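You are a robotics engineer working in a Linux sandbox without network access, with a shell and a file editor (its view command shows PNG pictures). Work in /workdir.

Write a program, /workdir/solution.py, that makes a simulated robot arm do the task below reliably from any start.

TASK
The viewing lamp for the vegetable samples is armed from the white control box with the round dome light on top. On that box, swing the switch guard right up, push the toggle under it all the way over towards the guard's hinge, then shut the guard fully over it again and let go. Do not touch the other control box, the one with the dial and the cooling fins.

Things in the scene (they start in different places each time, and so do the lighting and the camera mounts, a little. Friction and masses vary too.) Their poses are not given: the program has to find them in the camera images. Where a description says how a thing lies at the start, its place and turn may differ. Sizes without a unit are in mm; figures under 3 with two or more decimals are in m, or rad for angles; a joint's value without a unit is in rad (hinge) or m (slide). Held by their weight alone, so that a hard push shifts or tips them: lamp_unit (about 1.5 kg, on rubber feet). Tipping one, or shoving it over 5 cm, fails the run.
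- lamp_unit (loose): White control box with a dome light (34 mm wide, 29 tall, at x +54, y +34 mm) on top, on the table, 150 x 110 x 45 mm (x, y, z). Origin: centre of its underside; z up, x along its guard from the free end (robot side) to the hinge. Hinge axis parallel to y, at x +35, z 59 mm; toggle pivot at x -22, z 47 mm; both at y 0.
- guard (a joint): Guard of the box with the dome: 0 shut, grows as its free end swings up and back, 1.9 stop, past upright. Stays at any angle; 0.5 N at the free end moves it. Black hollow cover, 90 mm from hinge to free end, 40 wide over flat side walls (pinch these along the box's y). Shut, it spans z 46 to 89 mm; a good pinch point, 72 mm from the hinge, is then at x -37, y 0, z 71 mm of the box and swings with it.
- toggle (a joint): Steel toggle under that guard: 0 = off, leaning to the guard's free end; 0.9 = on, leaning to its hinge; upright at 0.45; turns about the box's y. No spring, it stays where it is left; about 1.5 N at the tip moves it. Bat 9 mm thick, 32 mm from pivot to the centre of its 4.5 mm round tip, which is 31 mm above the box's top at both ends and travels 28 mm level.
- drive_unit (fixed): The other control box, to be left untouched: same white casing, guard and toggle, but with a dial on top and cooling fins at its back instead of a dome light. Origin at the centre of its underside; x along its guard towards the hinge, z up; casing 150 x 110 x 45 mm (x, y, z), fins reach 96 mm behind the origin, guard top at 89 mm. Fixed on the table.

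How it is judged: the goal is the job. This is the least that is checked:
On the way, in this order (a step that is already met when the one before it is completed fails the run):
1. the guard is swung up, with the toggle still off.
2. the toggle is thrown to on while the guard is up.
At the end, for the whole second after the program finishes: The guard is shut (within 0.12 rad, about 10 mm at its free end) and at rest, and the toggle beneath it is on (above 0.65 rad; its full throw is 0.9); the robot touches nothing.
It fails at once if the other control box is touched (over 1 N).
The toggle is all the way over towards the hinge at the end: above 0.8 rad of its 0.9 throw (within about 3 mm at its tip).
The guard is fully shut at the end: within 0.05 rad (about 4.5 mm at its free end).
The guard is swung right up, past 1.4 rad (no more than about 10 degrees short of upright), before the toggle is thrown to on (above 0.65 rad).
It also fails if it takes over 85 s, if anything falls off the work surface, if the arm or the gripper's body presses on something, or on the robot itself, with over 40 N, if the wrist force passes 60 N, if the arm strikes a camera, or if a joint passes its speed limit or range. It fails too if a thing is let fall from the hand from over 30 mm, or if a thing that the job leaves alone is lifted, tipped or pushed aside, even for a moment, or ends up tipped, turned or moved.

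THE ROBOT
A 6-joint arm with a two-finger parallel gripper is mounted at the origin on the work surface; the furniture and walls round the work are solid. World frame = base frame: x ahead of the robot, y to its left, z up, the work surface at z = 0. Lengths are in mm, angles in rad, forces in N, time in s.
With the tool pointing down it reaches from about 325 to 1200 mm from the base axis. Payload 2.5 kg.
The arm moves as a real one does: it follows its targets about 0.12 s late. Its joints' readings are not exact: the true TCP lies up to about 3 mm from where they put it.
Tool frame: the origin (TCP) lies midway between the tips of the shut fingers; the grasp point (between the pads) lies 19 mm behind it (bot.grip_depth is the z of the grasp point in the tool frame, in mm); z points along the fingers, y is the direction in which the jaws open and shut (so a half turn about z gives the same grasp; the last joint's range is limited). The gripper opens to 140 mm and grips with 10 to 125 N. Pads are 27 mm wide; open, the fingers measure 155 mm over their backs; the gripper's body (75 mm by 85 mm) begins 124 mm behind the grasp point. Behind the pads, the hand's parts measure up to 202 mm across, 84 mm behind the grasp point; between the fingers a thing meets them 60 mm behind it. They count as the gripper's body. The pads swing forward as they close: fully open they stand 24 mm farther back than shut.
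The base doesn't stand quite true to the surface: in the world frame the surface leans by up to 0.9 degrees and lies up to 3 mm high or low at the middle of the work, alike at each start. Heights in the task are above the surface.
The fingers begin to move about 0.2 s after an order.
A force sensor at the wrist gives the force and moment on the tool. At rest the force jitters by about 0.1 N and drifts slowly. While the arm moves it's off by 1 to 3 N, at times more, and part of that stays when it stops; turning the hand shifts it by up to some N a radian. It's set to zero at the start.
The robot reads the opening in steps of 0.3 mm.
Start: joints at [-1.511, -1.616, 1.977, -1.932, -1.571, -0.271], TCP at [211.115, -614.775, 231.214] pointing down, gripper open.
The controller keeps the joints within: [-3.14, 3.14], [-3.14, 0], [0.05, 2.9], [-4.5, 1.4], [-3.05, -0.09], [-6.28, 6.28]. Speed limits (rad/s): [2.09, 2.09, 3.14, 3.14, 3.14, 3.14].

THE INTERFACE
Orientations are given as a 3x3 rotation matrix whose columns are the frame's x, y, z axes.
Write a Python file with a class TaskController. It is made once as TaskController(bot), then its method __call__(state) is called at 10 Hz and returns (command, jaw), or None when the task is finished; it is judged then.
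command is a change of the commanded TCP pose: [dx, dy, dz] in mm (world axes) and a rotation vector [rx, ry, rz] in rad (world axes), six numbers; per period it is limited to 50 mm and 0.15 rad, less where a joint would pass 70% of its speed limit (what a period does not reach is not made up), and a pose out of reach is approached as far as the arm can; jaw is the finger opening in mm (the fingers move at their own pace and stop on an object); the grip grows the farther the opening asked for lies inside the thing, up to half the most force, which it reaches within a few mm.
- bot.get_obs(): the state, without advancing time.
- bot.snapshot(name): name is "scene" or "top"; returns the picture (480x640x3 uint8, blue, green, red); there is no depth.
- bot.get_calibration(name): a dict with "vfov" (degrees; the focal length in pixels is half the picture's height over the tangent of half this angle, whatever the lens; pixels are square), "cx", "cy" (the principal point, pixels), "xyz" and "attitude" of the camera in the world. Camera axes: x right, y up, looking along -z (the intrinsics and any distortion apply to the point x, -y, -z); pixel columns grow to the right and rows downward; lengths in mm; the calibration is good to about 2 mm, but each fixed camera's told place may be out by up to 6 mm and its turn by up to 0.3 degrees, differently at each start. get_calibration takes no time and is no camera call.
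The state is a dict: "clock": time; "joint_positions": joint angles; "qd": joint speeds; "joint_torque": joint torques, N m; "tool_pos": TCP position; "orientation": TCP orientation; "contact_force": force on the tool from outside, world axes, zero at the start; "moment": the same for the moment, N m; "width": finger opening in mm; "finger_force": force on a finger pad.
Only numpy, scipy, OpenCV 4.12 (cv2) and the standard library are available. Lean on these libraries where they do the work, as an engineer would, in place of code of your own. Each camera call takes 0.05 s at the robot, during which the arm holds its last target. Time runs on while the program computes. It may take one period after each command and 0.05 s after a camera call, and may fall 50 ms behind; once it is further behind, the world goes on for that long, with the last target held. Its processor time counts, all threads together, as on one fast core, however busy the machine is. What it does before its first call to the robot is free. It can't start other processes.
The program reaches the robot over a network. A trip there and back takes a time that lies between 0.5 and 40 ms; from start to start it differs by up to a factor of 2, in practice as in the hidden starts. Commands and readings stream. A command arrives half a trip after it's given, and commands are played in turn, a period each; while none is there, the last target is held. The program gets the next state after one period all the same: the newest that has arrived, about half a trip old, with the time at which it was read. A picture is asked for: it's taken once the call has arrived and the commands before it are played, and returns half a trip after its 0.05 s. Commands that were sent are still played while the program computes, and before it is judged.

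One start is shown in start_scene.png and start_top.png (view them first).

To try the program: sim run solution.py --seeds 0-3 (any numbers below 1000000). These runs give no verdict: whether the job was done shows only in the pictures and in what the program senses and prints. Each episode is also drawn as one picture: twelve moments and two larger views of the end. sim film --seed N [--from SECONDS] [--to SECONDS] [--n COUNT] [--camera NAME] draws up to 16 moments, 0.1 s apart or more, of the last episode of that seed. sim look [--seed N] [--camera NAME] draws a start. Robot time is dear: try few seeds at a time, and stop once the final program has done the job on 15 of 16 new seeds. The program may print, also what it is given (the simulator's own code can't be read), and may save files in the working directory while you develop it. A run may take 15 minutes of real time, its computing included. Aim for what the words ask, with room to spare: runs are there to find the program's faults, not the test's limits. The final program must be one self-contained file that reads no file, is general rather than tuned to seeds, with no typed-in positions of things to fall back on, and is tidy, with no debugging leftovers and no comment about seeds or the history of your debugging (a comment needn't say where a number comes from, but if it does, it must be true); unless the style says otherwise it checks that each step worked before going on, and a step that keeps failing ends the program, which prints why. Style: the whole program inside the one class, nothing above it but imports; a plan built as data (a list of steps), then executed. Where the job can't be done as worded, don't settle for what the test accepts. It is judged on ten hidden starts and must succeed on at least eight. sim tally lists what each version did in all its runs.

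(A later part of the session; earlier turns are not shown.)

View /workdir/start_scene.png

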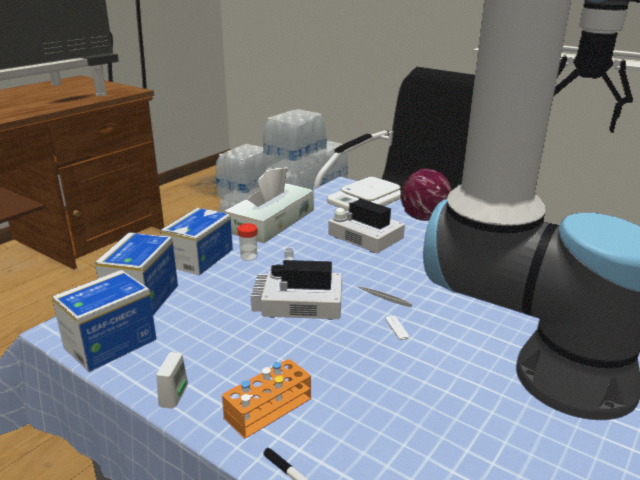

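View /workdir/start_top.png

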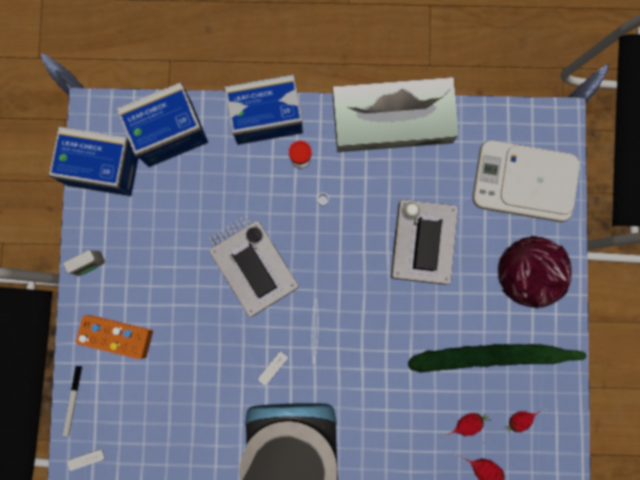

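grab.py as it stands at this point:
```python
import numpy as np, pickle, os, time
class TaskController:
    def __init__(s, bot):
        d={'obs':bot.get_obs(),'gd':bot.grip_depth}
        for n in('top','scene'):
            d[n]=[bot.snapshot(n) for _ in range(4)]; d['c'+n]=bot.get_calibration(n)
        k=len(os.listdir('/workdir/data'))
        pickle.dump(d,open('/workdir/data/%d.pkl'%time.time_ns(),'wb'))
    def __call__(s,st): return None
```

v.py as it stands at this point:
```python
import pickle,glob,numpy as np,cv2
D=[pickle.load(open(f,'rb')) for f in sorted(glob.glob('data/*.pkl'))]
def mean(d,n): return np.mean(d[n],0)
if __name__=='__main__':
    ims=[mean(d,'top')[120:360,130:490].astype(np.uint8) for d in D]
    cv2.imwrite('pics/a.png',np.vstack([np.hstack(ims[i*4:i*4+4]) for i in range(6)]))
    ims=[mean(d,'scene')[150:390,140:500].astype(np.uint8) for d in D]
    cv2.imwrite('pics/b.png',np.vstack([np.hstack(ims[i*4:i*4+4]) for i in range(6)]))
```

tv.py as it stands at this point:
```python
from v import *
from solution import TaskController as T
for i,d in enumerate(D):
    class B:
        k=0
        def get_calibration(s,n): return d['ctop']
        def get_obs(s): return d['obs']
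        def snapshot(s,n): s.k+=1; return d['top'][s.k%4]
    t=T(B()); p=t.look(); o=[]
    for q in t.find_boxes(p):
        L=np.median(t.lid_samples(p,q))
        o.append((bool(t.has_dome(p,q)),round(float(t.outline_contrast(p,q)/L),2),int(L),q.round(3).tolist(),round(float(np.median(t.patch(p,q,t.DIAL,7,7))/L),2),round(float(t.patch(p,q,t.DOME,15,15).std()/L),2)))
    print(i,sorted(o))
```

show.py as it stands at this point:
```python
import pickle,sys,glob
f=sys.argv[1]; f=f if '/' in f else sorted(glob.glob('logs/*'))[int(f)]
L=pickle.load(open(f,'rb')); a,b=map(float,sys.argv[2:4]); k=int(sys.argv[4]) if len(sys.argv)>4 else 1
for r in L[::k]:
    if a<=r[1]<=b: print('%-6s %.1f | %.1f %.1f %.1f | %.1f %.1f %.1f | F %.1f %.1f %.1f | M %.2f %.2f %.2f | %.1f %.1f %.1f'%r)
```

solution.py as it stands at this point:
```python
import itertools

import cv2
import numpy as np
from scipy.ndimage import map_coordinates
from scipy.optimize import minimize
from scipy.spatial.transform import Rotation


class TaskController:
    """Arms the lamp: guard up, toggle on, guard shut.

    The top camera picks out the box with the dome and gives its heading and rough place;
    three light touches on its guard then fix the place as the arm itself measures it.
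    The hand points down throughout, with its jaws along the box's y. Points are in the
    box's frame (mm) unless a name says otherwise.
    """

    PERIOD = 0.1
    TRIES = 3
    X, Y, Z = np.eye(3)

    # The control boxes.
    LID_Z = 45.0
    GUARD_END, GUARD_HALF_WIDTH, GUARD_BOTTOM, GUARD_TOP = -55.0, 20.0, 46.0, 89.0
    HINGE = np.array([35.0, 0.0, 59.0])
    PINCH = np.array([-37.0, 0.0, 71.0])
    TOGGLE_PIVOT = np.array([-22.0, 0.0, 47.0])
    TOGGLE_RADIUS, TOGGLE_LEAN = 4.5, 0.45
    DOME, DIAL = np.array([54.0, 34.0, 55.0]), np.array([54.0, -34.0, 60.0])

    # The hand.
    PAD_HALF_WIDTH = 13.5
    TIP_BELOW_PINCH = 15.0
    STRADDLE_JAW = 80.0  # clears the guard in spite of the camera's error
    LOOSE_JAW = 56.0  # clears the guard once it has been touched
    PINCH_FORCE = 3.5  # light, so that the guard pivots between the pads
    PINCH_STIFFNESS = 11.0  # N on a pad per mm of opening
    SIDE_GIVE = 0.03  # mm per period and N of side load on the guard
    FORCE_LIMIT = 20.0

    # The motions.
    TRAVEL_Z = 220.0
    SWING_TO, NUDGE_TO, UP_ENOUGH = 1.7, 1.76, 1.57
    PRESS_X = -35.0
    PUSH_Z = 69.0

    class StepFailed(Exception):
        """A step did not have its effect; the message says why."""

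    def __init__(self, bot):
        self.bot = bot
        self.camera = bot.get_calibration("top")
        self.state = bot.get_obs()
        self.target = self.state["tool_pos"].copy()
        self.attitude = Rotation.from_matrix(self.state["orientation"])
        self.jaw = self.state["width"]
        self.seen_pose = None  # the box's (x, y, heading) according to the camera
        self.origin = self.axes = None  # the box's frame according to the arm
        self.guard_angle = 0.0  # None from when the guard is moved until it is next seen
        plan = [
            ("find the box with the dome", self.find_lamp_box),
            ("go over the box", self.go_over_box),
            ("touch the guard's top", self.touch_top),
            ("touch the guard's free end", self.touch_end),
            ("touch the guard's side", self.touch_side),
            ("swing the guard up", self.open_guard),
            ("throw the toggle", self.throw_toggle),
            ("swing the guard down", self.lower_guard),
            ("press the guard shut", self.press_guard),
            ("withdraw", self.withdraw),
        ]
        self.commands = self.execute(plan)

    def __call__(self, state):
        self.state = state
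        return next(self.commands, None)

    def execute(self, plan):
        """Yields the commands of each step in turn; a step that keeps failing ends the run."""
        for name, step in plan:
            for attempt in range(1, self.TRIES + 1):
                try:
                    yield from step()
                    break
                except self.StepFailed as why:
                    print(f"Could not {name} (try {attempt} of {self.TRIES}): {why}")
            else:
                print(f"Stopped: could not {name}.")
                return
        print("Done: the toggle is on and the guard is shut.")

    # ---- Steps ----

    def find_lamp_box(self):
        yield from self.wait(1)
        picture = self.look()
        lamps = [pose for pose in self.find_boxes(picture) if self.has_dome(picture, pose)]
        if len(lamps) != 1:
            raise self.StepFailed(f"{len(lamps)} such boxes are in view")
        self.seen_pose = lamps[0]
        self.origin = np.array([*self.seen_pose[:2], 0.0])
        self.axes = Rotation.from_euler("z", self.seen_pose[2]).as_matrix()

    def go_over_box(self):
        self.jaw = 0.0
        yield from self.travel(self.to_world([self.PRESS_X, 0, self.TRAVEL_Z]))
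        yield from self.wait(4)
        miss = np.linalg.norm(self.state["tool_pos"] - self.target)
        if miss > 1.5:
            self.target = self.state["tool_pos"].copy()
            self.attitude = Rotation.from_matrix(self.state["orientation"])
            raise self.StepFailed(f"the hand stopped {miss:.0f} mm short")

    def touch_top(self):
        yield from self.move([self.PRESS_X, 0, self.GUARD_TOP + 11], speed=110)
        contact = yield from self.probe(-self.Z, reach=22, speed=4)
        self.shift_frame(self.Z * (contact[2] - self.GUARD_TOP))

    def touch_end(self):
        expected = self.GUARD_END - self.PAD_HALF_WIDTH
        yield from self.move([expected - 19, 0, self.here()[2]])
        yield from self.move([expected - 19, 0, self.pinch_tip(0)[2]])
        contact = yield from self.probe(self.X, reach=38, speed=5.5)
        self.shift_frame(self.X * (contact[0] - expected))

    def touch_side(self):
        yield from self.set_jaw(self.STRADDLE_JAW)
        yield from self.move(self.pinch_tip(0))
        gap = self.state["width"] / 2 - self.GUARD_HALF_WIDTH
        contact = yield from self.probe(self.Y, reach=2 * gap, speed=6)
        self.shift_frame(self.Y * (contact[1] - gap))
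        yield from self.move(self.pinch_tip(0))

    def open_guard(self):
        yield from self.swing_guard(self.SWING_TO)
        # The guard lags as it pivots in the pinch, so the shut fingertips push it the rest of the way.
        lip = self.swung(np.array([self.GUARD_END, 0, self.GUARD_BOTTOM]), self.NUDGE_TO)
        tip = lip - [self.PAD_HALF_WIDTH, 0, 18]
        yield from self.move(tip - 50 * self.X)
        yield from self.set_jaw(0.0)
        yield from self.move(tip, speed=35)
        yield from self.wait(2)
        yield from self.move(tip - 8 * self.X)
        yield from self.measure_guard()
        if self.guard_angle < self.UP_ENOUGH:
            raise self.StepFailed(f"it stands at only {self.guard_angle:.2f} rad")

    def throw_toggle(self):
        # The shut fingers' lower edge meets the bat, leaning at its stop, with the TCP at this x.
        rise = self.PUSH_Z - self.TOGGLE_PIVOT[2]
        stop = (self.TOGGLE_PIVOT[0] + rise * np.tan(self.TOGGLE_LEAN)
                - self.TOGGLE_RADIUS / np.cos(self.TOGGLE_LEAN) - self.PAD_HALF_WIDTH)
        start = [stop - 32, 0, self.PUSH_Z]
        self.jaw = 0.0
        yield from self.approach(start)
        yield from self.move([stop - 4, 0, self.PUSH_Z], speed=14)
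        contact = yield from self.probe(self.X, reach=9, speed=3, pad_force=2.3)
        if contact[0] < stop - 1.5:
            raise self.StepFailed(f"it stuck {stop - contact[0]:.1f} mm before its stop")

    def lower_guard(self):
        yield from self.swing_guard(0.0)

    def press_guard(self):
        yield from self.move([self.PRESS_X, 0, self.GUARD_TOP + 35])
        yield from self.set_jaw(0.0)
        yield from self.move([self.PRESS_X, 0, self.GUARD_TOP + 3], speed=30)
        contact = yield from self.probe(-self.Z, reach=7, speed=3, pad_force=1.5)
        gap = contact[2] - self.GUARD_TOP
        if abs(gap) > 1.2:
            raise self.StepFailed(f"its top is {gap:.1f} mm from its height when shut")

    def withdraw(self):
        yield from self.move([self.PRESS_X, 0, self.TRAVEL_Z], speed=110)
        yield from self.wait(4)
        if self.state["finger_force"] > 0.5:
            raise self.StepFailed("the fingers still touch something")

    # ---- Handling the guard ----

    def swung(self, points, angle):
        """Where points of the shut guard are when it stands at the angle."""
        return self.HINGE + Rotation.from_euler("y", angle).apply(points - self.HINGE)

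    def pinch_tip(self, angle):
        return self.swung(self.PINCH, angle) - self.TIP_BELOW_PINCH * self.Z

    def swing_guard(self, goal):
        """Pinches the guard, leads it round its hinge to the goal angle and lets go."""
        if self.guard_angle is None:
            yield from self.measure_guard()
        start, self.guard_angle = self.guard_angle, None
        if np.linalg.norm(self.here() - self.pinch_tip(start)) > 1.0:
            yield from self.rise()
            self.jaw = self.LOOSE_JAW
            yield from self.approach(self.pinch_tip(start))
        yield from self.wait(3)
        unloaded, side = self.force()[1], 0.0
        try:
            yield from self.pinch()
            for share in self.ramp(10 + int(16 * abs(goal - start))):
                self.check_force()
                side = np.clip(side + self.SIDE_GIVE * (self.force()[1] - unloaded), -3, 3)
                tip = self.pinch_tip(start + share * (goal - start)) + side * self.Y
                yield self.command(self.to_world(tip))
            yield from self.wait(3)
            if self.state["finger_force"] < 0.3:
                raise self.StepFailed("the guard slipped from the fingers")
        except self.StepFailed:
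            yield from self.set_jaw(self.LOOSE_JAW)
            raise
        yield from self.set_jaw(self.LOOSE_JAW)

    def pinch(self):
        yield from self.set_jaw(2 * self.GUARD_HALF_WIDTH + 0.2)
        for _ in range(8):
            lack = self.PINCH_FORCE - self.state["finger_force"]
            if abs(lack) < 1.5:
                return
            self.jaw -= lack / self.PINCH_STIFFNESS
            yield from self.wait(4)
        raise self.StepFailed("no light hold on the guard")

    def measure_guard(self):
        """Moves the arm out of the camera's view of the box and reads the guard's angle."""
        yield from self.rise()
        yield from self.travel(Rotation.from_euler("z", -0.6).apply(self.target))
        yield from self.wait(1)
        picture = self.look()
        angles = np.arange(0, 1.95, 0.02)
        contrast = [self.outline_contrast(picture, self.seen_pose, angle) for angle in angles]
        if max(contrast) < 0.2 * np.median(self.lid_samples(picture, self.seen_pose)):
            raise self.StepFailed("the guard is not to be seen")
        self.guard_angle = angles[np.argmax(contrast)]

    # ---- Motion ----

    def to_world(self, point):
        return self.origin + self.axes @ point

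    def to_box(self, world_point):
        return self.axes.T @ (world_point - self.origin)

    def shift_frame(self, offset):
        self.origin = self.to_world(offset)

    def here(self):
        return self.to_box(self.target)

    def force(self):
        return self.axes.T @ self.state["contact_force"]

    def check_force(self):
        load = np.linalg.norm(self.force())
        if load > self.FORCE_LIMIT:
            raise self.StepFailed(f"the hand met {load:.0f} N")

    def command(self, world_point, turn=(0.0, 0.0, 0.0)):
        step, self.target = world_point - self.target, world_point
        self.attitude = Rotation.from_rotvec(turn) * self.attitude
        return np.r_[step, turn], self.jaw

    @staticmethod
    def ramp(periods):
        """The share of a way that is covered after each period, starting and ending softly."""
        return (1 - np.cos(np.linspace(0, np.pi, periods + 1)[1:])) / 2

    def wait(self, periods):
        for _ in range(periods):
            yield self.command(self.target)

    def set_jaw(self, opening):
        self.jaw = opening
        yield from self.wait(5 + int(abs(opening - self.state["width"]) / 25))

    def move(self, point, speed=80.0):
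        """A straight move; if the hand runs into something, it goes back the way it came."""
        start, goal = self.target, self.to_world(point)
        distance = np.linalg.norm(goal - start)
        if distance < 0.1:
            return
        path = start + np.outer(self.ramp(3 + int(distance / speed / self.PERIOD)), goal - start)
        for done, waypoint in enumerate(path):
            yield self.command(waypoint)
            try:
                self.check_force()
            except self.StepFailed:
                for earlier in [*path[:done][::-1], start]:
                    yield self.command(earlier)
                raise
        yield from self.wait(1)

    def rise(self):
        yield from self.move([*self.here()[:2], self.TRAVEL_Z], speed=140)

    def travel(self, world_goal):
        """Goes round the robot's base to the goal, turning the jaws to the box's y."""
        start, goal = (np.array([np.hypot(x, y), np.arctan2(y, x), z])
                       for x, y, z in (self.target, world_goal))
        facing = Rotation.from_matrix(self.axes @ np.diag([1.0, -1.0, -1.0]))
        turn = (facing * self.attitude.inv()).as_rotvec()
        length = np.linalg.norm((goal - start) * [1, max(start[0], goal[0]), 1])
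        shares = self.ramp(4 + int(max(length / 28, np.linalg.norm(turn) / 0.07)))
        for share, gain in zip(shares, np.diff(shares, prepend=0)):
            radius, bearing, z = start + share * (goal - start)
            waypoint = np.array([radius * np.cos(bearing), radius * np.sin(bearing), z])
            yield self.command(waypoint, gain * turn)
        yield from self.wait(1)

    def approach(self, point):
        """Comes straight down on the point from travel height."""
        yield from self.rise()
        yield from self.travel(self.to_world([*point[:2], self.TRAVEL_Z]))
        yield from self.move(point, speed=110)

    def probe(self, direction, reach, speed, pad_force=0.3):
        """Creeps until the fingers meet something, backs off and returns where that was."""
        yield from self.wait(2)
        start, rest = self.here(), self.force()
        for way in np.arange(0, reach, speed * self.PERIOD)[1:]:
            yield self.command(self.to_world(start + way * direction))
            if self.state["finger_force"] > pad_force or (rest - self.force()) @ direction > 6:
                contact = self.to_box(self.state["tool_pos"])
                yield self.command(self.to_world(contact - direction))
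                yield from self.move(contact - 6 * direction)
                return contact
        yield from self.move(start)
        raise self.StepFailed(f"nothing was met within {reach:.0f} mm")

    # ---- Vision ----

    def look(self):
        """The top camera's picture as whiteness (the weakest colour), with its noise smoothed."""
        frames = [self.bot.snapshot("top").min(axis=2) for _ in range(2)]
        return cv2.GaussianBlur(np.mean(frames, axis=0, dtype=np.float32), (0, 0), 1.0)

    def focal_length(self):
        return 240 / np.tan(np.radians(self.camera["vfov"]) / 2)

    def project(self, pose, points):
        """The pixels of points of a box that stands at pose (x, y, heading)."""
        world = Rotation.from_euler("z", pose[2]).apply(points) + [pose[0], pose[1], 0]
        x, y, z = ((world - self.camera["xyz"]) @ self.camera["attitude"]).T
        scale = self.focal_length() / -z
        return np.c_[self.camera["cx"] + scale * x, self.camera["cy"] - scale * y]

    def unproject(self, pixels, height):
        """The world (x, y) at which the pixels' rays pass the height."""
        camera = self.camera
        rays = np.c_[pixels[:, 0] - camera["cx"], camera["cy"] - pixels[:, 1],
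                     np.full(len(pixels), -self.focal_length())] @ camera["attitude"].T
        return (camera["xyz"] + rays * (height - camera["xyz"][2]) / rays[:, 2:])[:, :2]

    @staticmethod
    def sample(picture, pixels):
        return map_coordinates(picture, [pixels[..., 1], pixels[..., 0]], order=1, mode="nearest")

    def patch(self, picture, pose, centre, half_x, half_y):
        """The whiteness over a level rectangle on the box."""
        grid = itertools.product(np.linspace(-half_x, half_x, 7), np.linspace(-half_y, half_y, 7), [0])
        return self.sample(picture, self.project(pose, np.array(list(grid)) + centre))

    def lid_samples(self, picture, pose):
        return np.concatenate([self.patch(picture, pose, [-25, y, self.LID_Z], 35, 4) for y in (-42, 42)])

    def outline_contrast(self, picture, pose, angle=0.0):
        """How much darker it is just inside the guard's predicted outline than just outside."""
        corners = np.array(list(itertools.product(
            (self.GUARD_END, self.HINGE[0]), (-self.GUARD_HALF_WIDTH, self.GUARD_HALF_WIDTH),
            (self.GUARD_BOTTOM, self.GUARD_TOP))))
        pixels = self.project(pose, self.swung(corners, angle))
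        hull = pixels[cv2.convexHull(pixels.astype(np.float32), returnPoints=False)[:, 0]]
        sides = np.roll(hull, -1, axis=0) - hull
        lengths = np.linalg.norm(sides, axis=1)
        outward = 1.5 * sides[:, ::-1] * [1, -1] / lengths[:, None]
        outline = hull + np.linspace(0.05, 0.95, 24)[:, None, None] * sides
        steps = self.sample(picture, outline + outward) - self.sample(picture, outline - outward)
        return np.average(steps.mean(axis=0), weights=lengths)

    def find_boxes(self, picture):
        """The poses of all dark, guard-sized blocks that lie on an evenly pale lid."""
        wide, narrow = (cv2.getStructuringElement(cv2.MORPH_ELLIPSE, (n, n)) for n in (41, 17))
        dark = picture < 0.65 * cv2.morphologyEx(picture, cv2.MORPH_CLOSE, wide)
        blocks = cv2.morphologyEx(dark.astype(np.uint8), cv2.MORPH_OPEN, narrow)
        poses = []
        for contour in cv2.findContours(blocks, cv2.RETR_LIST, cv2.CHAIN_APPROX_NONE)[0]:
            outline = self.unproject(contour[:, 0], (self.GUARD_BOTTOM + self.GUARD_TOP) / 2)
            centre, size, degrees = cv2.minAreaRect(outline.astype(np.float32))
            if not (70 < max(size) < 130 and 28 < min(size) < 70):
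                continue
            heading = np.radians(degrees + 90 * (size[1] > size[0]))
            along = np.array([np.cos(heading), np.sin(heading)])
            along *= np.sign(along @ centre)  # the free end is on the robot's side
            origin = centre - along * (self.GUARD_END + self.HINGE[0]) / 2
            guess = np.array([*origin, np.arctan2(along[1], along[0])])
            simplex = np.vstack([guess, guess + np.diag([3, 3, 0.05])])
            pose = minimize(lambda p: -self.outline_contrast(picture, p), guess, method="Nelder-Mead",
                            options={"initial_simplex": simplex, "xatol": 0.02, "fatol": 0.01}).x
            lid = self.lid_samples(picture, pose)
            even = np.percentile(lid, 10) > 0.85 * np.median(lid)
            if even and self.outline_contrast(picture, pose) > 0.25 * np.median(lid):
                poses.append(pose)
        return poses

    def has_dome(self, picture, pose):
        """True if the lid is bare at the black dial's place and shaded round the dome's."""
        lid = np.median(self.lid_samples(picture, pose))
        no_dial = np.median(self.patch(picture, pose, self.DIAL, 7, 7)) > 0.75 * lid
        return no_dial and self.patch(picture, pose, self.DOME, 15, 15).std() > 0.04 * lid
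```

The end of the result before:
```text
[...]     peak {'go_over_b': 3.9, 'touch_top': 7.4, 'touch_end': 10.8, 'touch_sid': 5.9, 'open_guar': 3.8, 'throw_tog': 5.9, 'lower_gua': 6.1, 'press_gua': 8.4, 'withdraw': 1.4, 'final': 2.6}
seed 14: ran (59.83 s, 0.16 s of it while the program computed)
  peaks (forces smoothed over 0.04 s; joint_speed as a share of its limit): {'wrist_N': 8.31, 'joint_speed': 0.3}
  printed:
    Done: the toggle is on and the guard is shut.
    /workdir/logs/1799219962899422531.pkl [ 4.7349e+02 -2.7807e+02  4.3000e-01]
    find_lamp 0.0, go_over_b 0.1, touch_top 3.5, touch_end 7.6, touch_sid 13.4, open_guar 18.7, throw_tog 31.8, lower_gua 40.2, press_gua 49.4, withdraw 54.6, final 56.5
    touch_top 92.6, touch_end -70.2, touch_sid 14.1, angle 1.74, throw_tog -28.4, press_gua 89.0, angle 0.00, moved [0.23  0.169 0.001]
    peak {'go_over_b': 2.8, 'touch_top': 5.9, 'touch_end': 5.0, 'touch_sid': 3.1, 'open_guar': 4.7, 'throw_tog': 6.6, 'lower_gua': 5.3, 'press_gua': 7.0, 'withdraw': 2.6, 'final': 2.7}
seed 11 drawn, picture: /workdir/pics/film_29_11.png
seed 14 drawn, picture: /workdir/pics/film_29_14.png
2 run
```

```bash
cd /workdir; sim run grab.py --seeds 100-135 | grep -c ran; python3 - <<'E'
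s=open('solution.py').read()
def rep(a,b):
    global s
    assert s.count(a)==1,a
    s=s.replace(a,b)
rep('''            lid = self.lid_samples(picture, pose)
            even = np.percentile(lid, 10) > 0.85 * np.median(lid)
            if even and self.outline_contrast(picture, pose) > 0.25 * np.median(lid):
                poses.append(pose)
        return poses
''','''            if self.has_casing(picture, pose):
                poses.append(pose)
        return poses

    def has_casing(self, picture, pose):
        """True if the lid is evenly white at both sides and in front, and whiter than what lies beyond."""
        rim, beyond = (self.border(picture, pose, margin) for margin in (-8, 16))
        lid = np.median(rim)
        even = np.percentile(np.abs(rim - lid), 90) < 0.1 * lid
        return even and np.median(beyond, axis=1).max() < 0.92 * lid
''')
rep('''    def lid_samples(self, picture, pose):
        return np.concatenate([self.patch(picture, pose, [-25, y, self.LID_Z], 35, 4) for y in (-42, 42)])
''','''    def border(self, picture, pose, margin):
        """The whiteness along the lid's two sides and its front, the margin outside its edge."""
        x, y = self.LID_HALF_LENGTH + margin, self.LID_HALF_WIDTH + margin
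        return np.array([self.patch(picture, pose, [-15, y, self.LID_Z], 40, 2),
                         self.patch(picture, pose, [-15, -y, self.LID_Z], 40, 2),
                         self.patch(picture, pose, [-x, 0, self.LID_Z], 2, 35)])

    def lid_whiteness(self, picture, pose):
        return np.median(self.border(picture, pose, -8))
''')
rep('(self.border(picture, pose, margin) for margin in (-8, 16))','self.border(picture, pose, -8), self.border(picture, pose, 16)')
rep('np.median(self.lid_samples(picture, self.seen_pose))','self.lid_whiteness(picture, self.seen_pose)')
rep('np.median(self.lid_samples(picture, pose))','self.lid_whiteness(picture, pose)')
rep('    LID_Z = 45.0\n','    LID_HALF_LENGTH, LID_HALF_WIDTH, LID_Z = 75.0, 55.0, 45.0\n')
rep('that lie on an evenly pale lid','that lie on a white casing')
open('solution.py','w').write(s)
E
cat > tv.py <<'E'
from v import *
from solution import TaskController as T
np.set_printoptions(suppress=True,linewidth=150)
rows=[]
class T2(T):
    def has_casing(s,p,q):
        r=T.has_casing(s,p,q); rim,b=s.border(p,q,-8),s.border(p,q,16); L=np.median(rim)
        rows.append([i,r,r and s.has_dome(p,q),np.percentile(abs(rim-L),90)/L,np.median(b,1).max()/L,s.outline_contrast(p,q)/L,np.median(s.patch(p,q,s.DIAL,7,7))/L,s.patch(p,q,s.DOME,15,15).std()/L,np.median(s.patch(p,q,[-10,0,89],30,10))/L,*q,np.hypot(*q[:2])])
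        return r
for i,d in enumerate(D):
    class B:
        k=0
        def get_calibration(s,n): return d['ctop']
        def get_obs(s): return d['obs']
        def snapshot(s,n): s.k+=1; return d['top'][s.k%4]
    t=T2(B()); p=t.look(); o=sorted(bool(t.has_dome(p,q)) for q in t.find_boxes(p))
    if o!=[False,True]: print('BAD',i,o)
R=np.array(rows,float); print(len(D),'i ok lamp even beyond contrast dial dome guard x y yaw r')
for n,m in (('lamp',R[:,2]==1),('drive',(R[:,1]==1)&(R[:,2]==0)),('rej',R[:,1]==0)):
    print(n,m.sum()); print(R[m].min(0).round(2)); print(R[m].max(0).round(2))
m=(R[:,1]==0)&(R[:,3]<.25); print(R[m].round(2))
E
python3 tv.py
```

```text
36
BAD 34 [False]
60 i ok lamp even beyond contrast dial dome guard x y yaw r
lamp 59
[   0.      1.      1.      0.01    0.66    0.38    0.93    0.09    0.09  411.94 -278.05   -0.87  443.53]
[ 59.     1.     1.     0.06   0.91   0.6    1.06   0.19   0.36 627.74 277.82   0.72 649.35]
drive 60
[   0.      1.      0.      0.01    0.68    0.37    0.09    0.05    0.09  398.79 -262.86   -0.65  434.42]
[ 59.     1.     0.     0.07   0.91   0.6    0.37   0.13   0.41 604.3  271.3    0.88 635.43]
rej 177
[   0.      0.      0.      0.06    0.93    0.16    0.39    0.03    0.11  217.56 -408.     -1.82  220.38]
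[ 59.     0.     0.     3.67   6.51   2.21   5.58   1.42   1.57 801.74 436.27   1.88 820.77]
[[   4.      0.      0.      0.13    1.05    0.31    1.04    0.35    0.25  366.    340.55    1.35  499.93]
 [   5.      0.      0.      0.12    1.05    0.31    1.04    0.35    0.27  368.77  337.52    1.35  499.91]
 [   7.      0.      0.      0.12    1.05    0.31    1.04    0.35    0.25  366.23  334.88    1.36  496.25]
 [  11.      0.      0.      0.22    1.      0.26    1.12    0.3     0.4   225.16  -16.48    1.31  225.76]
 [  15.      0.      0.      0.11    1.34    0.25    1.03    0.3     0.4   367.72  338.77    1.36  499.98]
 [  21.      0.      0.      0.12    1.06    0.25    1.04    0.31    0.39  373.19  343.12    1.35  506.96]
 [  22.      0.      0.      0.13    1.06    0.31    1.03    0.36    0.26  366.38  333.42    1.35  495.38]
 [  25.      0.      0.      0.12    1.06    0.32    1.04    0.35    0.25  367.44  346.05    1.35  504.74]
 [  27.      0.      0.      0.11    1.05    0.24    1.03    0.28    0.43  365.48  327.05    1.35  490.44]
 [  30.      0.      0.      0.13    1.05    0.31    1.04    0.34    0.26  373.69  345.13    1.35  508.69]
 [  32.      0.      0.      0.13    1.06    0.31    1.03    0.35    0.25  367.69  326.59    1.36  491.79]
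 [  34.      0.      0.      0.06    0.93    0.59    1.04    0.18    0.11  564.82 -131.51    0.26  579.93]
 [  36.      0.      0.      0.12    1.05    0.27    1.04    0.31    0.34  373.34  341.08    1.35  505.68]
 [  37.      0.      0.      0.14    1.06    0.31    1.04    0.36    0.26  370.31  343.67    1.35  505.21]
 [  38.      0.      0.      0.12    1.06    0.31    1.03    0.36    0.26  360.41  329.23    1.35  488.15]
 [  41.      0.      0.      0.12    1.05    0.26    1.02    0.32    0.36  367.81  342.6     1.35  502.65]
 [  43.      0.      0.      0.11    1.04    0.25    1.03    0.27    0.46  368.26  343.63    1.35  503.68]
 [  44.      0.      0.      0.13    1.04    0.31    1.03    0.35    0.25  368.42  330.97    1.35  495.25]
 [  46.      0.      0.      0.12    1.06    0.31    1.04    0.35    0.26  359.15  336.32    1.35  492.04]
 [  50.      0.      0.      0.12    1.05    0.27    1.03    0.34    0.34  363.25  336.65    1.35  495.26]
 [  54.      0.      0.      0.12    1.06    0.31    1.04    0.35    0.25  367.28  342.08    1.36  501.91]
 [  55.      0.      0.      0.13    1.05    0.31    1.03    0.34    0.26  363.68  338.5     1.36  496.83]]
```

```bash
cd /workdir; sed -i 's/\.min(axis=2)/[:, :, 2]/' solution.py; echo "m=R[:,1]==1; print('rel yaw',np.abs(R[m,11]-np.arctan2(R[m,10],R[m,9])).max())" >> tv.py; python3 tv.py
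```

```text
60 i ok lamp even beyond contrast dial dome guard x y yaw r
lamp 60
[   0.      1.      1.      0.01    0.63    0.38    0.95    0.09    0.08  411.98 -278.07   -0.87  443.5 ]
[ 59.     1.     1.     0.07   0.81   0.58   1.05   0.2    0.36 627.75 277.84   0.72 649.36]
drive 60
[   0.      1.      0.      0.01    0.63    0.37    0.09    0.06    0.08  398.86 -262.86   -0.65  434.42]
[ 59.     1.     0.     0.06   0.82   0.59   0.37   0.13   0.41 604.21 271.25   0.88 635.31]
rej 220
[   0.      0.      0.      0.16    0.96    0.07    0.33    0.03    0.18  221.96 -621.84   -1.98  223.96]
[  59.      0.      0.      7.02    7.33    2.21    9.02    1.69    1.73  944.59  441.05    1.9  1130.9 ]
[[ 16.     0.     0.     0.18   0.97   0.25   0.42   0.07   0.51 227.24  41.42  -1.19 230.99]
 [ 24.     0.     0.     0.16   0.98   0.24   0.99   0.28   0.46 235.53 -10.39   1.36 235.76]
 [ 28.     0.     0.     0.23   1.03   0.24   0.39   0.07   0.53 229.81  41.45  -1.2  233.52]
 [ 31.     0.     0.     0.24   1.04   0.23   0.33   0.07   0.42 226.38  46.42  -1.2  231.09]
 [ 57.     0.     0.     0.22   1.     0.23   0.47   0.05   0.41 232.6   44.44  -1.27 236.81]]
rel yaw 1.191654210296818
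```

```bash
cd /workdir; python3 - <<'E'
s=open('solution.py').read()
def rep(a,b):
    global s
    assert s.count(a)==1,a
    s=s.replace(a,b)
rep('''picture as whiteness (the weakest colour), with its noise smoothed."""''','''smoothed red channel, in which a white lid stands out from the blue cloth."""''')
s=s.replace('whiteness','brightness')
rep('evenly white at both sides and in front, and whiter than what lies beyond','evenly bright at its sides and front, and brighter than what lies beyond')
rep('< 0.1 * lid','< 0.12 * lid'); rep('< 0.92 * lid','< 0.89 * lid')
a=s.index('            heading = np.radians(deg'); b=s.index('    def has_casing')
s=s[:a]+'''            long_axis = np.radians(degrees + 90 * (size[1] > size[0]))
            for heading in (long_axis, long_axis + np.pi):
                pose = self.fit_box(picture, centre, heading)
                if self.has_casing(picture, pose):
                    poses.append(pose)
        return poses

    def fit_box(self, picture, guard_centre, heading):
        """The pose, near the given one, at which the shut guard's outline fits best."""
        along = np.array([np.cos(heading), np.sin(heading)])
        origin = guard_centre - along * (self.GUARD_END + self.HINGE[0]) / 2
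        guess = np.array([*origin, np.arctan2(along[1], along[0])])
        simplex = np.vstack([guess, guess + np.diag([3, 3, 0.05])])
        return minimize(lambda pose: -self.outline_contrast(picture, pose), guess, method="Nelder-Mead",
                        options={"initial_simplex": simplex, "xatol": 0.02, "fatol": 0.01}).x

'''+s[b:]
open('solution.py','w').write(s)
E
python3 tv.py | head -12; cat solution.py wrap.txt > dev.py; sim run dev.py --seeds 200-202
cat dev.py - > fault.py <<'E'
_D=TaskController
class TaskController(_D):
    n=0
    def swing_guard(self,goal):
        self.n+=1
        yield from _D.swing_guard(self,0.8 if self.n==1 else goal)
E
sim run fault.py --seeds 203
```

```text
BAD 1 [False, True, True, True]
BAD 10 [False, True, True]
BAD 14 [False, True, True, True]
BAD 23 [False, True, True]
BAD 25 [False, True, True]
BAD 29 [False, True, True]
BAD 33 [False, True, True, True]
BAD 39 [False, True, True]
BAD 40 [False, True, True]
BAD 45 [False, True, True]
BAD 53 [False, True, True]
BAD 56 [False, True, True]
seed 200: ran (64.26 s, 0.28 s of it while the program computed)
  peaks (forces smoothed over 0.04 s; joint_speed as a share of its limit): {'wrist_N': 12.0, 'joint_speed': 0.34}
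  printed:
    Done: the toggle is on and the guard is shut.
    /workdir/logs/1799220141044819120.pkl [ 4.4010e+02  1.7316e+02 -1.7000e-01]
    find_lamp 0.0, go_over_b 0.1, touch_top 5.1, touch_end 10.2, touch_sid 16.5, open_guar 23.7, throw_tog 36.7, lower_gua 45.3, press_gua 54.1, withdraw 59.2, final 61.1
    touch_top 88.6, touch_end -67.4, touch_sid 25.7, angle 1.74, throw_tog -28.7, press_gua 89.1, angle 0.00, moved [0.013 0.036 0.   ]
    peak {'go_over_b': 3.3, 'touch_top': 10.4, 'touch_end': 6.4, 'touch_sid': 2.7, 'open_guar': 4.9, 'throw_tog': 5.7, 'lower_gua': 6.9, 'press_gua': 4.5, 'withdraw': 1.8, 'final': 3.1}
seed 201: ran (63.15 s, 0.27 s of it while the program computed)
  peaks (forces smoothed over 0.04 s; joint_speed as a share of its limit): {'wrist_N': 10.98, 'joint_speed': 0.32}
  printed:
    Done: the toggle is on and the guard is shut.
    /workdir/logs/1799220141132969403.pkl [5.0039e+02 1.9998e+02 1.0000e-01]
    find_lamp 0.0, go_over_b 0.1, touch_top 5.1, touch_end 10.4, touch_sid 16.8, open_guar 22.5, throw_tog 35.5, lower_gua 44.1, press_gua 52.9, withdraw 58.0, final 59.9
    touch_top 87.8, touch_end -67.1, touch_sid 16.6, angle 1.74, throw_tog -28.8, press_gua 89.1, angle 0.00, moved [ 0.014 -0.015  0.   ]
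    peak {'go_over_b': 3.9, 'touch_top': 9.5, 'touch_end': 10.0, 'touch_sid': 2.6, 'open_guar': 4.8, 'throw_tog': 5.8, 'lower_gua': 8.2, 'press_gua': 5.4, 'withdraw': 1.7, 'final': 2.7}
seed 202: ran (63.76 s, 0.26 s of it while the program computed)
  peaks (forces smoothed over 0.04 s; joint_speed as a share of its limit): {'wrist_N': 10.66, 'joint_speed': 0.3}
  printed:
    Done: the toggle is on and the guard is shut.
    /workdir/logs/1799220141038253926.pkl [5.3983e+02 1.1649e+02 1.1000e-01]
    find_lamp 0.0, go_over_b 0.1, touch_top 4.7, touch_end 9.9, touch_sid 15.6, open_guar 22.3, throw_tog 35.5, lower_gua 44.2, press_gua 53.4, withdraw 58.5, final 60.4
    touch_top 88.2, touch_end -70.6, touch_sid 22.5, angle 1.74, throw_tog -28.5, press_gua 89.1, angle 0.00, moved [ 0.007 -0.009 -0.   ]
    peak {'go_over_b': 2.5, 'touch_top': 9.0, 'touch_end': 4.0, 'touch_sid': 4.6, 'open_guar': 4.7, 'throw_tog': 6.5, 'lower_gua': 5.2, 'press_gua': 5.2, 'withdraw': 1.7, 'final': 2.9}
seed 200 drawn, picture: /workdir/pics/film_68_200.png
seed 201 drawn, picture: /workdir/pics/film_68_201.png
seed 202 drawn, picture: /workdir/pics/film_68_202.png
3 run
seed 203: ran (33.12 s, 0.14 s of it while the program computed)
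  peaks (forces smoothed over 0.04 s; joint_speed as a share of its limit): {'wrist_N': 29.19, 'joint_speed': 0.32}
  printed:
    Could not swing the guard up (try 1 of 3): the hand met 22 N
    Could not swing the guard up (try 2 of 3): the guard is not to be seen
    Could not swing the guard up (try 3 of 3): the guard is not to be seen
    Stopped: could not swing the guard up.
    /workdir/logs/1799220193273512467.pkl [4.8834e+02 1.0677e+02 2.0000e-02]
    find_lamp 0.0, go_over_b 0.1, touch_top 4.7, touch_end 9.7, touch_sid 16.3, open_guar 21.2, open_guar 27.4, open_guar 30.0
    touch_top 88.9, touch_end -65.6, touch_sid 11.7
    peak {'go_over_b': 2.8, 'touch_top': 4.7, 'touch_end': 4.9, 'touch_sid': 5.0, 'open_guar': 30.0}
seed 203 drawn, picture: /workdir/pics/film_69_203.png
1 run
```

```bash
cd /workdir; python3 show.py -1 23 29 2 | cut -c1-120; python3 - <<'E'
import pickle,glob,cv2,numpy as np
from solution import TaskController as T
P,cam,pose=pickle.load(open(sorted(glob.glob('looks/*'))[-1],'rb'))
t=T.__new__(T); t.camera=cam
for p in P:
    c=[t.outline_contrast(p,pose,a)/t.lid_whiteness(p,pose) if hasattr(t,'lid_whiteness') else t.outline_contrast(p,pose,a)/t.lid_brightness(p,pose) for a in np.arange(0,1.95,.1)]; print(np.round(c,2))
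u=t.project(pose,np.array([[0,0,45.]]))[0]
cv2.imwrite('pics/a.png',np.hstack([cv2.resize(cv2.getRectSubPix(p,(140,140),tuple(map(float,u))),None,fx=3,fy=3) for p in P]))
E
echo "print(np.corrcoef(R[m,11],np.arctan2(R[m,10],R[m,9])))" >> tv.py
```

View /workdir/pics/a.png

```text
open_guar 23.2 | -32.3 -0.3 72.4 | -35.0 -0.2 65.0 | F 1.0 0.7 -2.9 | M 0.14 -0.18 -0.07 | 40.0 40.0 3.3
open_guar 23.4 | -28.8 -0.2 79.5 | -32.7 -0.2 71.4 | F 0.2 1.2 -2.5 | M 0.31 -0.08 -0.08 | 40.0 40.0 3.3
open_guar 23.6 | -24.3 -0.1 86.5 | -29.4 -0.1 78.5 | F 0.5 1.9 -2.6 | M 0.39 0.01 -0.09 | 40.0 40.0 3.2
open_guar 23.8 | -19.3 -0.0 92.7 | -25.1 0.0 85.5 | F -0.1 1.2 -2.1 | M 0.42 0.13 -0.06 | 40.0 40.0 3.2
open_guar 24.0 | -14.4 0.0 97.7 | -20.2 0.1 91.8 | F -0.5 1.7 -2.3 | M 0.50 0.17 -0.07 | 40.0 40.0 3.1
open_guar 24.2 | -10.3 0.1 101.3 | -15.3 0.2 96.9 | F -0.6 1.4 -1.6 | M 0.52 0.20 -0.09 | 40.0 40.0 3.0
open_guar 24.4 | -7.5 0.2 103.3 | -11.0 0.3 100.6 | F -0.8 1.7 -1.8 | M 0.48 0.24 -0.07 | 40.0 40.0 3.0
open_guar 24.6 | -6.6 0.3 104.0 | -8.1 0.3 102.8 | F -0.5 1.4 -1.7 | M 0.34 0.25 -0.06 | 40.0 40.0 3.0
open_guar 24.8 | -6.6 0.3 104.0 | -6.9 0.4 103.7 | F -0.4 0.9 -2.0 | M 0.18 0.24 -0.06 | 40.0 40.0 3.0
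open_guar 25.0 | -6.6 0.3 104.0 | -6.8 0.4 103.8 | F -0.6 0.8 -2.0 | M 0.14 0.30 -0.09 | 56.0 40.0 3.0
open_guar 25.2 | -6.6 0.3 104.0 | -6.8 0.4 103.8 | F -0.6 0.8 -2.0 | M 0.12 0.29 -0.09 | 56.0 40.0 3.0
open_guar 25.4 | -6.6 0.3 104.0 | -6.6 0.3 104.0 | F 0.1 0.1 -0.1 | M -0.01 -0.01 0.00 | 56.0 56.1 0.0
open_guar 25.6 | -9.9 0.3 109.2 | -6.7 0.3 104.2 | F 0.1 0.0 -0.3 | M 0.01 -0.01 0.01 | 56.0 56.1 0.0
open_guar 25.8 | -17.4 0.1 121.0 | -9.6 0.3 108.6 | F 0.1 0.2 -0.1 | M -0.02 -0.04 0.00 | 56.0 56.1 0.0
open_guar 26.0 | -23.5 0.0 130.5 | -16.5 0.1 119.5 | F 0.5 -0.5 -0.2 | M -0.01 0.02 -0.00 | 56.0 56.1 0.0
open_guar 26.2 | -24.3 -0.0 131.8 | -22.5 0.0 129.2 | F -0.2 -0.0 0.4 | M 0.01 0.02 0.01 | 56.0 56.1 0.0
open_guar 26.4 | -24.3 -0.0 131.8 | -24.2 -0.0 131.8 | F 0.1 -0.2 0.1 | M 0.00 -0.00 -0.02 | 0.0 56.1 0.0
open_guar 26.6 | -24.3 -0.0 131.8 | -24.4 0.1 131.8 | F -9.6 4.0 14.1 | M 1.28 3.26 0.06 | 0.0 36.5 39.5
open_guar 26.8 | -24.3 -0.0 131.8 | -24.4 0.1 132.1 | F -7.6 2.4 11.4 | M 0.89 2.72 0.04 | 0.0 34.9 60.8
open_guar 27.0 | -23.9 -0.0 131.8 | -24.3 0.1 132.1 | F -7.6 2.4 11.3 | M 0.90 2.73 0.04 | 0.0 34.9 60.8
open_guar 27.2 | -23.9 -0.0 131.8 | -23.9 0.2 132.2 | F -12.2 2.7 18.4 | M 1.07 4.30 0.05 | 0.0 34.9 61.5
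open_guar 27.4 | -24.3 -0.0 134.5 | -23.5 0.1 132.5 | F -10.3 3.3 17.6 | M 1.13 3.68 0.06 | 0.0 34.9 61.5
open_guar 27.6 | -24.3 -0.0 153.9 | -24.6 0.1 134.3 | F 4.4 0.5 -8.6 | M 0.14 -1.29 -0.01 | 0.0 34.7 61.8
open_guar 27.8 | -24.3 -0.0 183.6 | -24.9 0.1 150.9 | F 2.9 -0.8 -10.0 | M -0.01 -0.49 0.00 | 0.0 34.7 62.1
open_guar 28.0 | -24.3 -0.0 209.7 | -25.4 0.2 178.6 | F -2.1 1.4 -13.2 | M -0.14 1.07 -0.01 | 0.0 34.7 62.4
open_guar 28.2 | -24.3 -0.0 220.0 | -25.4 0.2 204.8 | F 0.9 0.1 -14.2 | M -0.10 0.33 0.00 | 0.0 34.7 62.1
open_guar 28.4 | -23.7 -3.5 220.0 | -25.0 0.1 217.7 | F 2.2 0.1 -12.9 | M -0.06 -0.50 -0.02 | 0.0 34.7 62.3
open_guar 28.6 | -19.4 -30.8 220.0 | -25.0 -3.4 218.4 | F -2.0 2.5 -14.8 | M 0.52 1.23 -0.02 | 0.0 34.7 62.7
open_guar 28.8 | -15.7 -80.5 220.0 | -21.1 -27.5 218.4 | F -0.2 2.4 -14.6 | M 0.57 0.57 0.02 | 0.0 34.7 62.4
open_guar 29.0 | -18.4 -142.5 220.0 | -16.9 -74.3 218.7 | F 1.2 1.6 -14.7 | M 0.30 -0.23 0.01 | 0.0 34.4 62.3
[0.52 0.49 0.45 0.43 0.4  0.34 0.3  0.27 0.25 0.22 0.2  0.17 0.15 0.14
 0.12 0.07 0.08 0.1  0.09 0.08]
[ 0.   -0.01 -0.01 -0.   -0.    0.    0.   -0.   -0.02  0.02  0.    0.
 -0.   -0.01  0.01  0.01 -0.01 -0.    0.    0.  ]
[ 0.   -0.01 -0.01 -0.    0.    0.    0.   -0.   -0.02  0.02  0.    0.
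 -0.   -0.01  0.01  0.01 -0.01  0.    0.    0.  ]
[ WARN:0@0.297] global loadsave.cpp:1063 imwrite_ Unsupported depth image for selected encoder is fallbacked to CV_8U.
```

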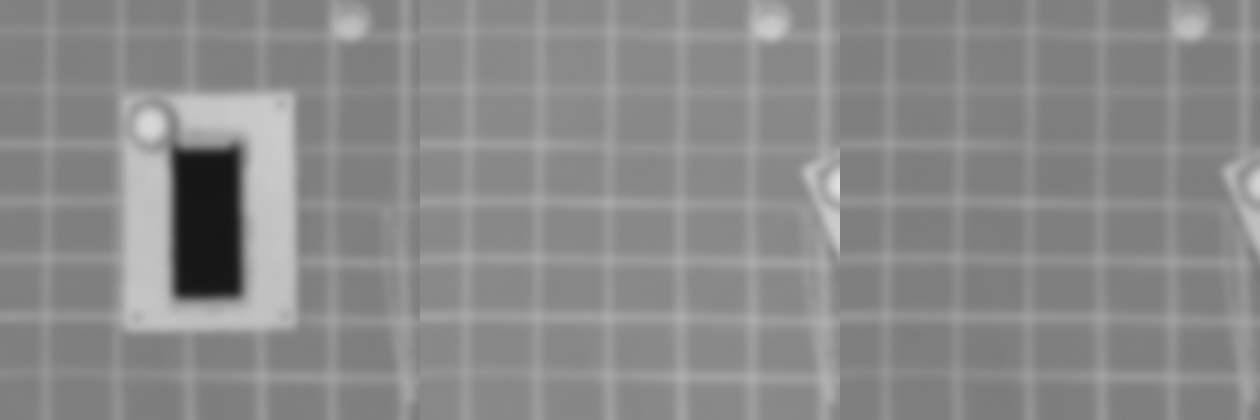

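```bash
cd /workdir; python3 - <<'E'
s=open('solution.py').read()
def rep(a,b,n=1):
    global s
    assert s.count(a)==n,a
    s=s.replace(a,b)
rep("yield from self.set_jaw(0.0)","yield from self.shut_fingers()",2)
rep('''    def move(self, point''','''    def shut_fingers(self):
        """Shuts the fingers on nothing; if something is between them, they let go of it."""
        self.jaw = 0.0
        for _ in range(15):
            yield from self.wait(1)
            if self.state["width"] < 1.0:
                return
            if self.state["finger_force"] > 1.0 and self.state["width"] > 5.0:
                break
        yield from self.set_jaw(self.LOOSE_JAW)
        raise self.StepFailed("something is between the fingers")

    def move(self, point''')
rep('''        yield from self.travel(Rotation.from_euler("z", -0.6).apply(self.target))
''','''        over_box = self.to_world([0, 0, self.TRAVEL_Z])
        yield from self.travel(Rotation.from_euler("z", -0.6).apply(over_box))
''')
rep('''            long_axis = np.radians(degrees + 90 * (size[1] > size[0]))
            for heading in (long_axis, long_axis + np.pi):
                pose = self.fit_box(picture, centre, heading)
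                if self.has_casing(picture, pose):
                    poses.append(pose)
''','''            pose = self.fit_box(picture, centre, np.radians(degrees + 90 * (size[1] > size[0])))
            if self.has_casing(picture, pose):
                poses.append(pose)
''')
rep('''guard_centre, heading):
        """The pose, near the given one, at which the shut guard's outline fits best."""
        along = np.array([np.cos(heading), np.sin(heading)])
''','''guard_centre, long_axis):
        """The pose, near a rough centre and direction, at which the shut guard's outline fits best."""
        along = np.array([np.cos(long_axis), np.sin(long_axis)])
        along *= np.sign(along[0])  # the free end is on the robot's side
''')
open('solution.py','w').write(s)
E
python3 tv.py | grep -v '^ \[' ; cat solution.py wrap.txt > dev.py
cat dev.py - > fault.py <<'E'
_D=TaskController
class TaskController(_D):
    n=0
    def swing_guard(self,goal):
        self.n+=1
        yield from _D.swing_guard(self,0.8 if self.n==1 else goal)
E
sim run fault.py --seeds 203
```

```text
60 i ok lamp even beyond contrast dial dome guard x y yaw r
lamp 60
[   0.      1.      1.      0.01    0.63    0.38    0.95    0.09    0.08  411.98 -278.07   -0.87  443.5 ]
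[ 59.     1.     1.     0.07   0.81   0.58   1.05   0.2    0.36 627.75 277.84   0.72 649.36]
drive 60
[   0.      1.      0.      0.01    0.63    0.37    0.09    0.06    0.08  398.86 -262.86   -0.65  434.42]
[ 59.     1.     0.     0.06   0.82   0.59   0.37   0.13   0.41 604.21 271.25   0.88 635.31]
rej 220
[   0.      0.      0.      0.12    0.94    0.04    0.31    0.04    0.17  225.78 -621.84   -1.85  226.67]
[  59.      0.      0.      7.02    7.33    2.21    9.02    1.69    1.73  944.59  426.4     1.87 1130.9 ]
[[ 16.     0.     0.     0.18   0.97   0.25   0.42   0.07   0.51 227.24  41.42  -1.19 230.99]
rel yaw 1.191654210296818
[[1.        0.0176739]
seed 203: ran (71.78 s, 0.16 s of it while the program computed)
  peaks (forces smoothed over 0.04 s; joint_speed as a share of its limit): {'wrist_N': 14.23, 'joint_speed': 0.32}
  printed:
    Could not swing the guard up (try 1 of 3): something is between the fingers
    Done: the toggle is on and the guard is shut.
    /workdir/logs/1799220253957120671.pkl [4.8834e+02 1.0677e+02 2.0000e-02]
    find_lamp 0.0, go_over_b 0.1, touch_top 4.6, touch_end 9.6, touch_sid 16.2, open_guar 21.1, open_guar 27.0, throw_tog 44.1, lower_gua 52.7, press_gua 61.5, withdraw 66.5, final 68.4
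    touch_top 88.9, touch_end -65.7, touch_sid 11.7, angle 0.74, angle 1.74, throw_tog -28.5, press_gua 88.9, angle 0.00, moved [-0.009  0.006 -0.   ]
    peak {'go_over_b': 2.9, 'touch_top': 4.6, 'touch_end': 4.9, 'touch_sid': 5.2, 'open_guar': 17.4, 'throw_tog': 6.0, 'lower_gua': 8.7, 'press_gua': 9.1, 'withdraw': 1.3, 'final': 2.4}
seed 203 drawn, picture: /workdir/pics/film_70_203.png
1 run
```

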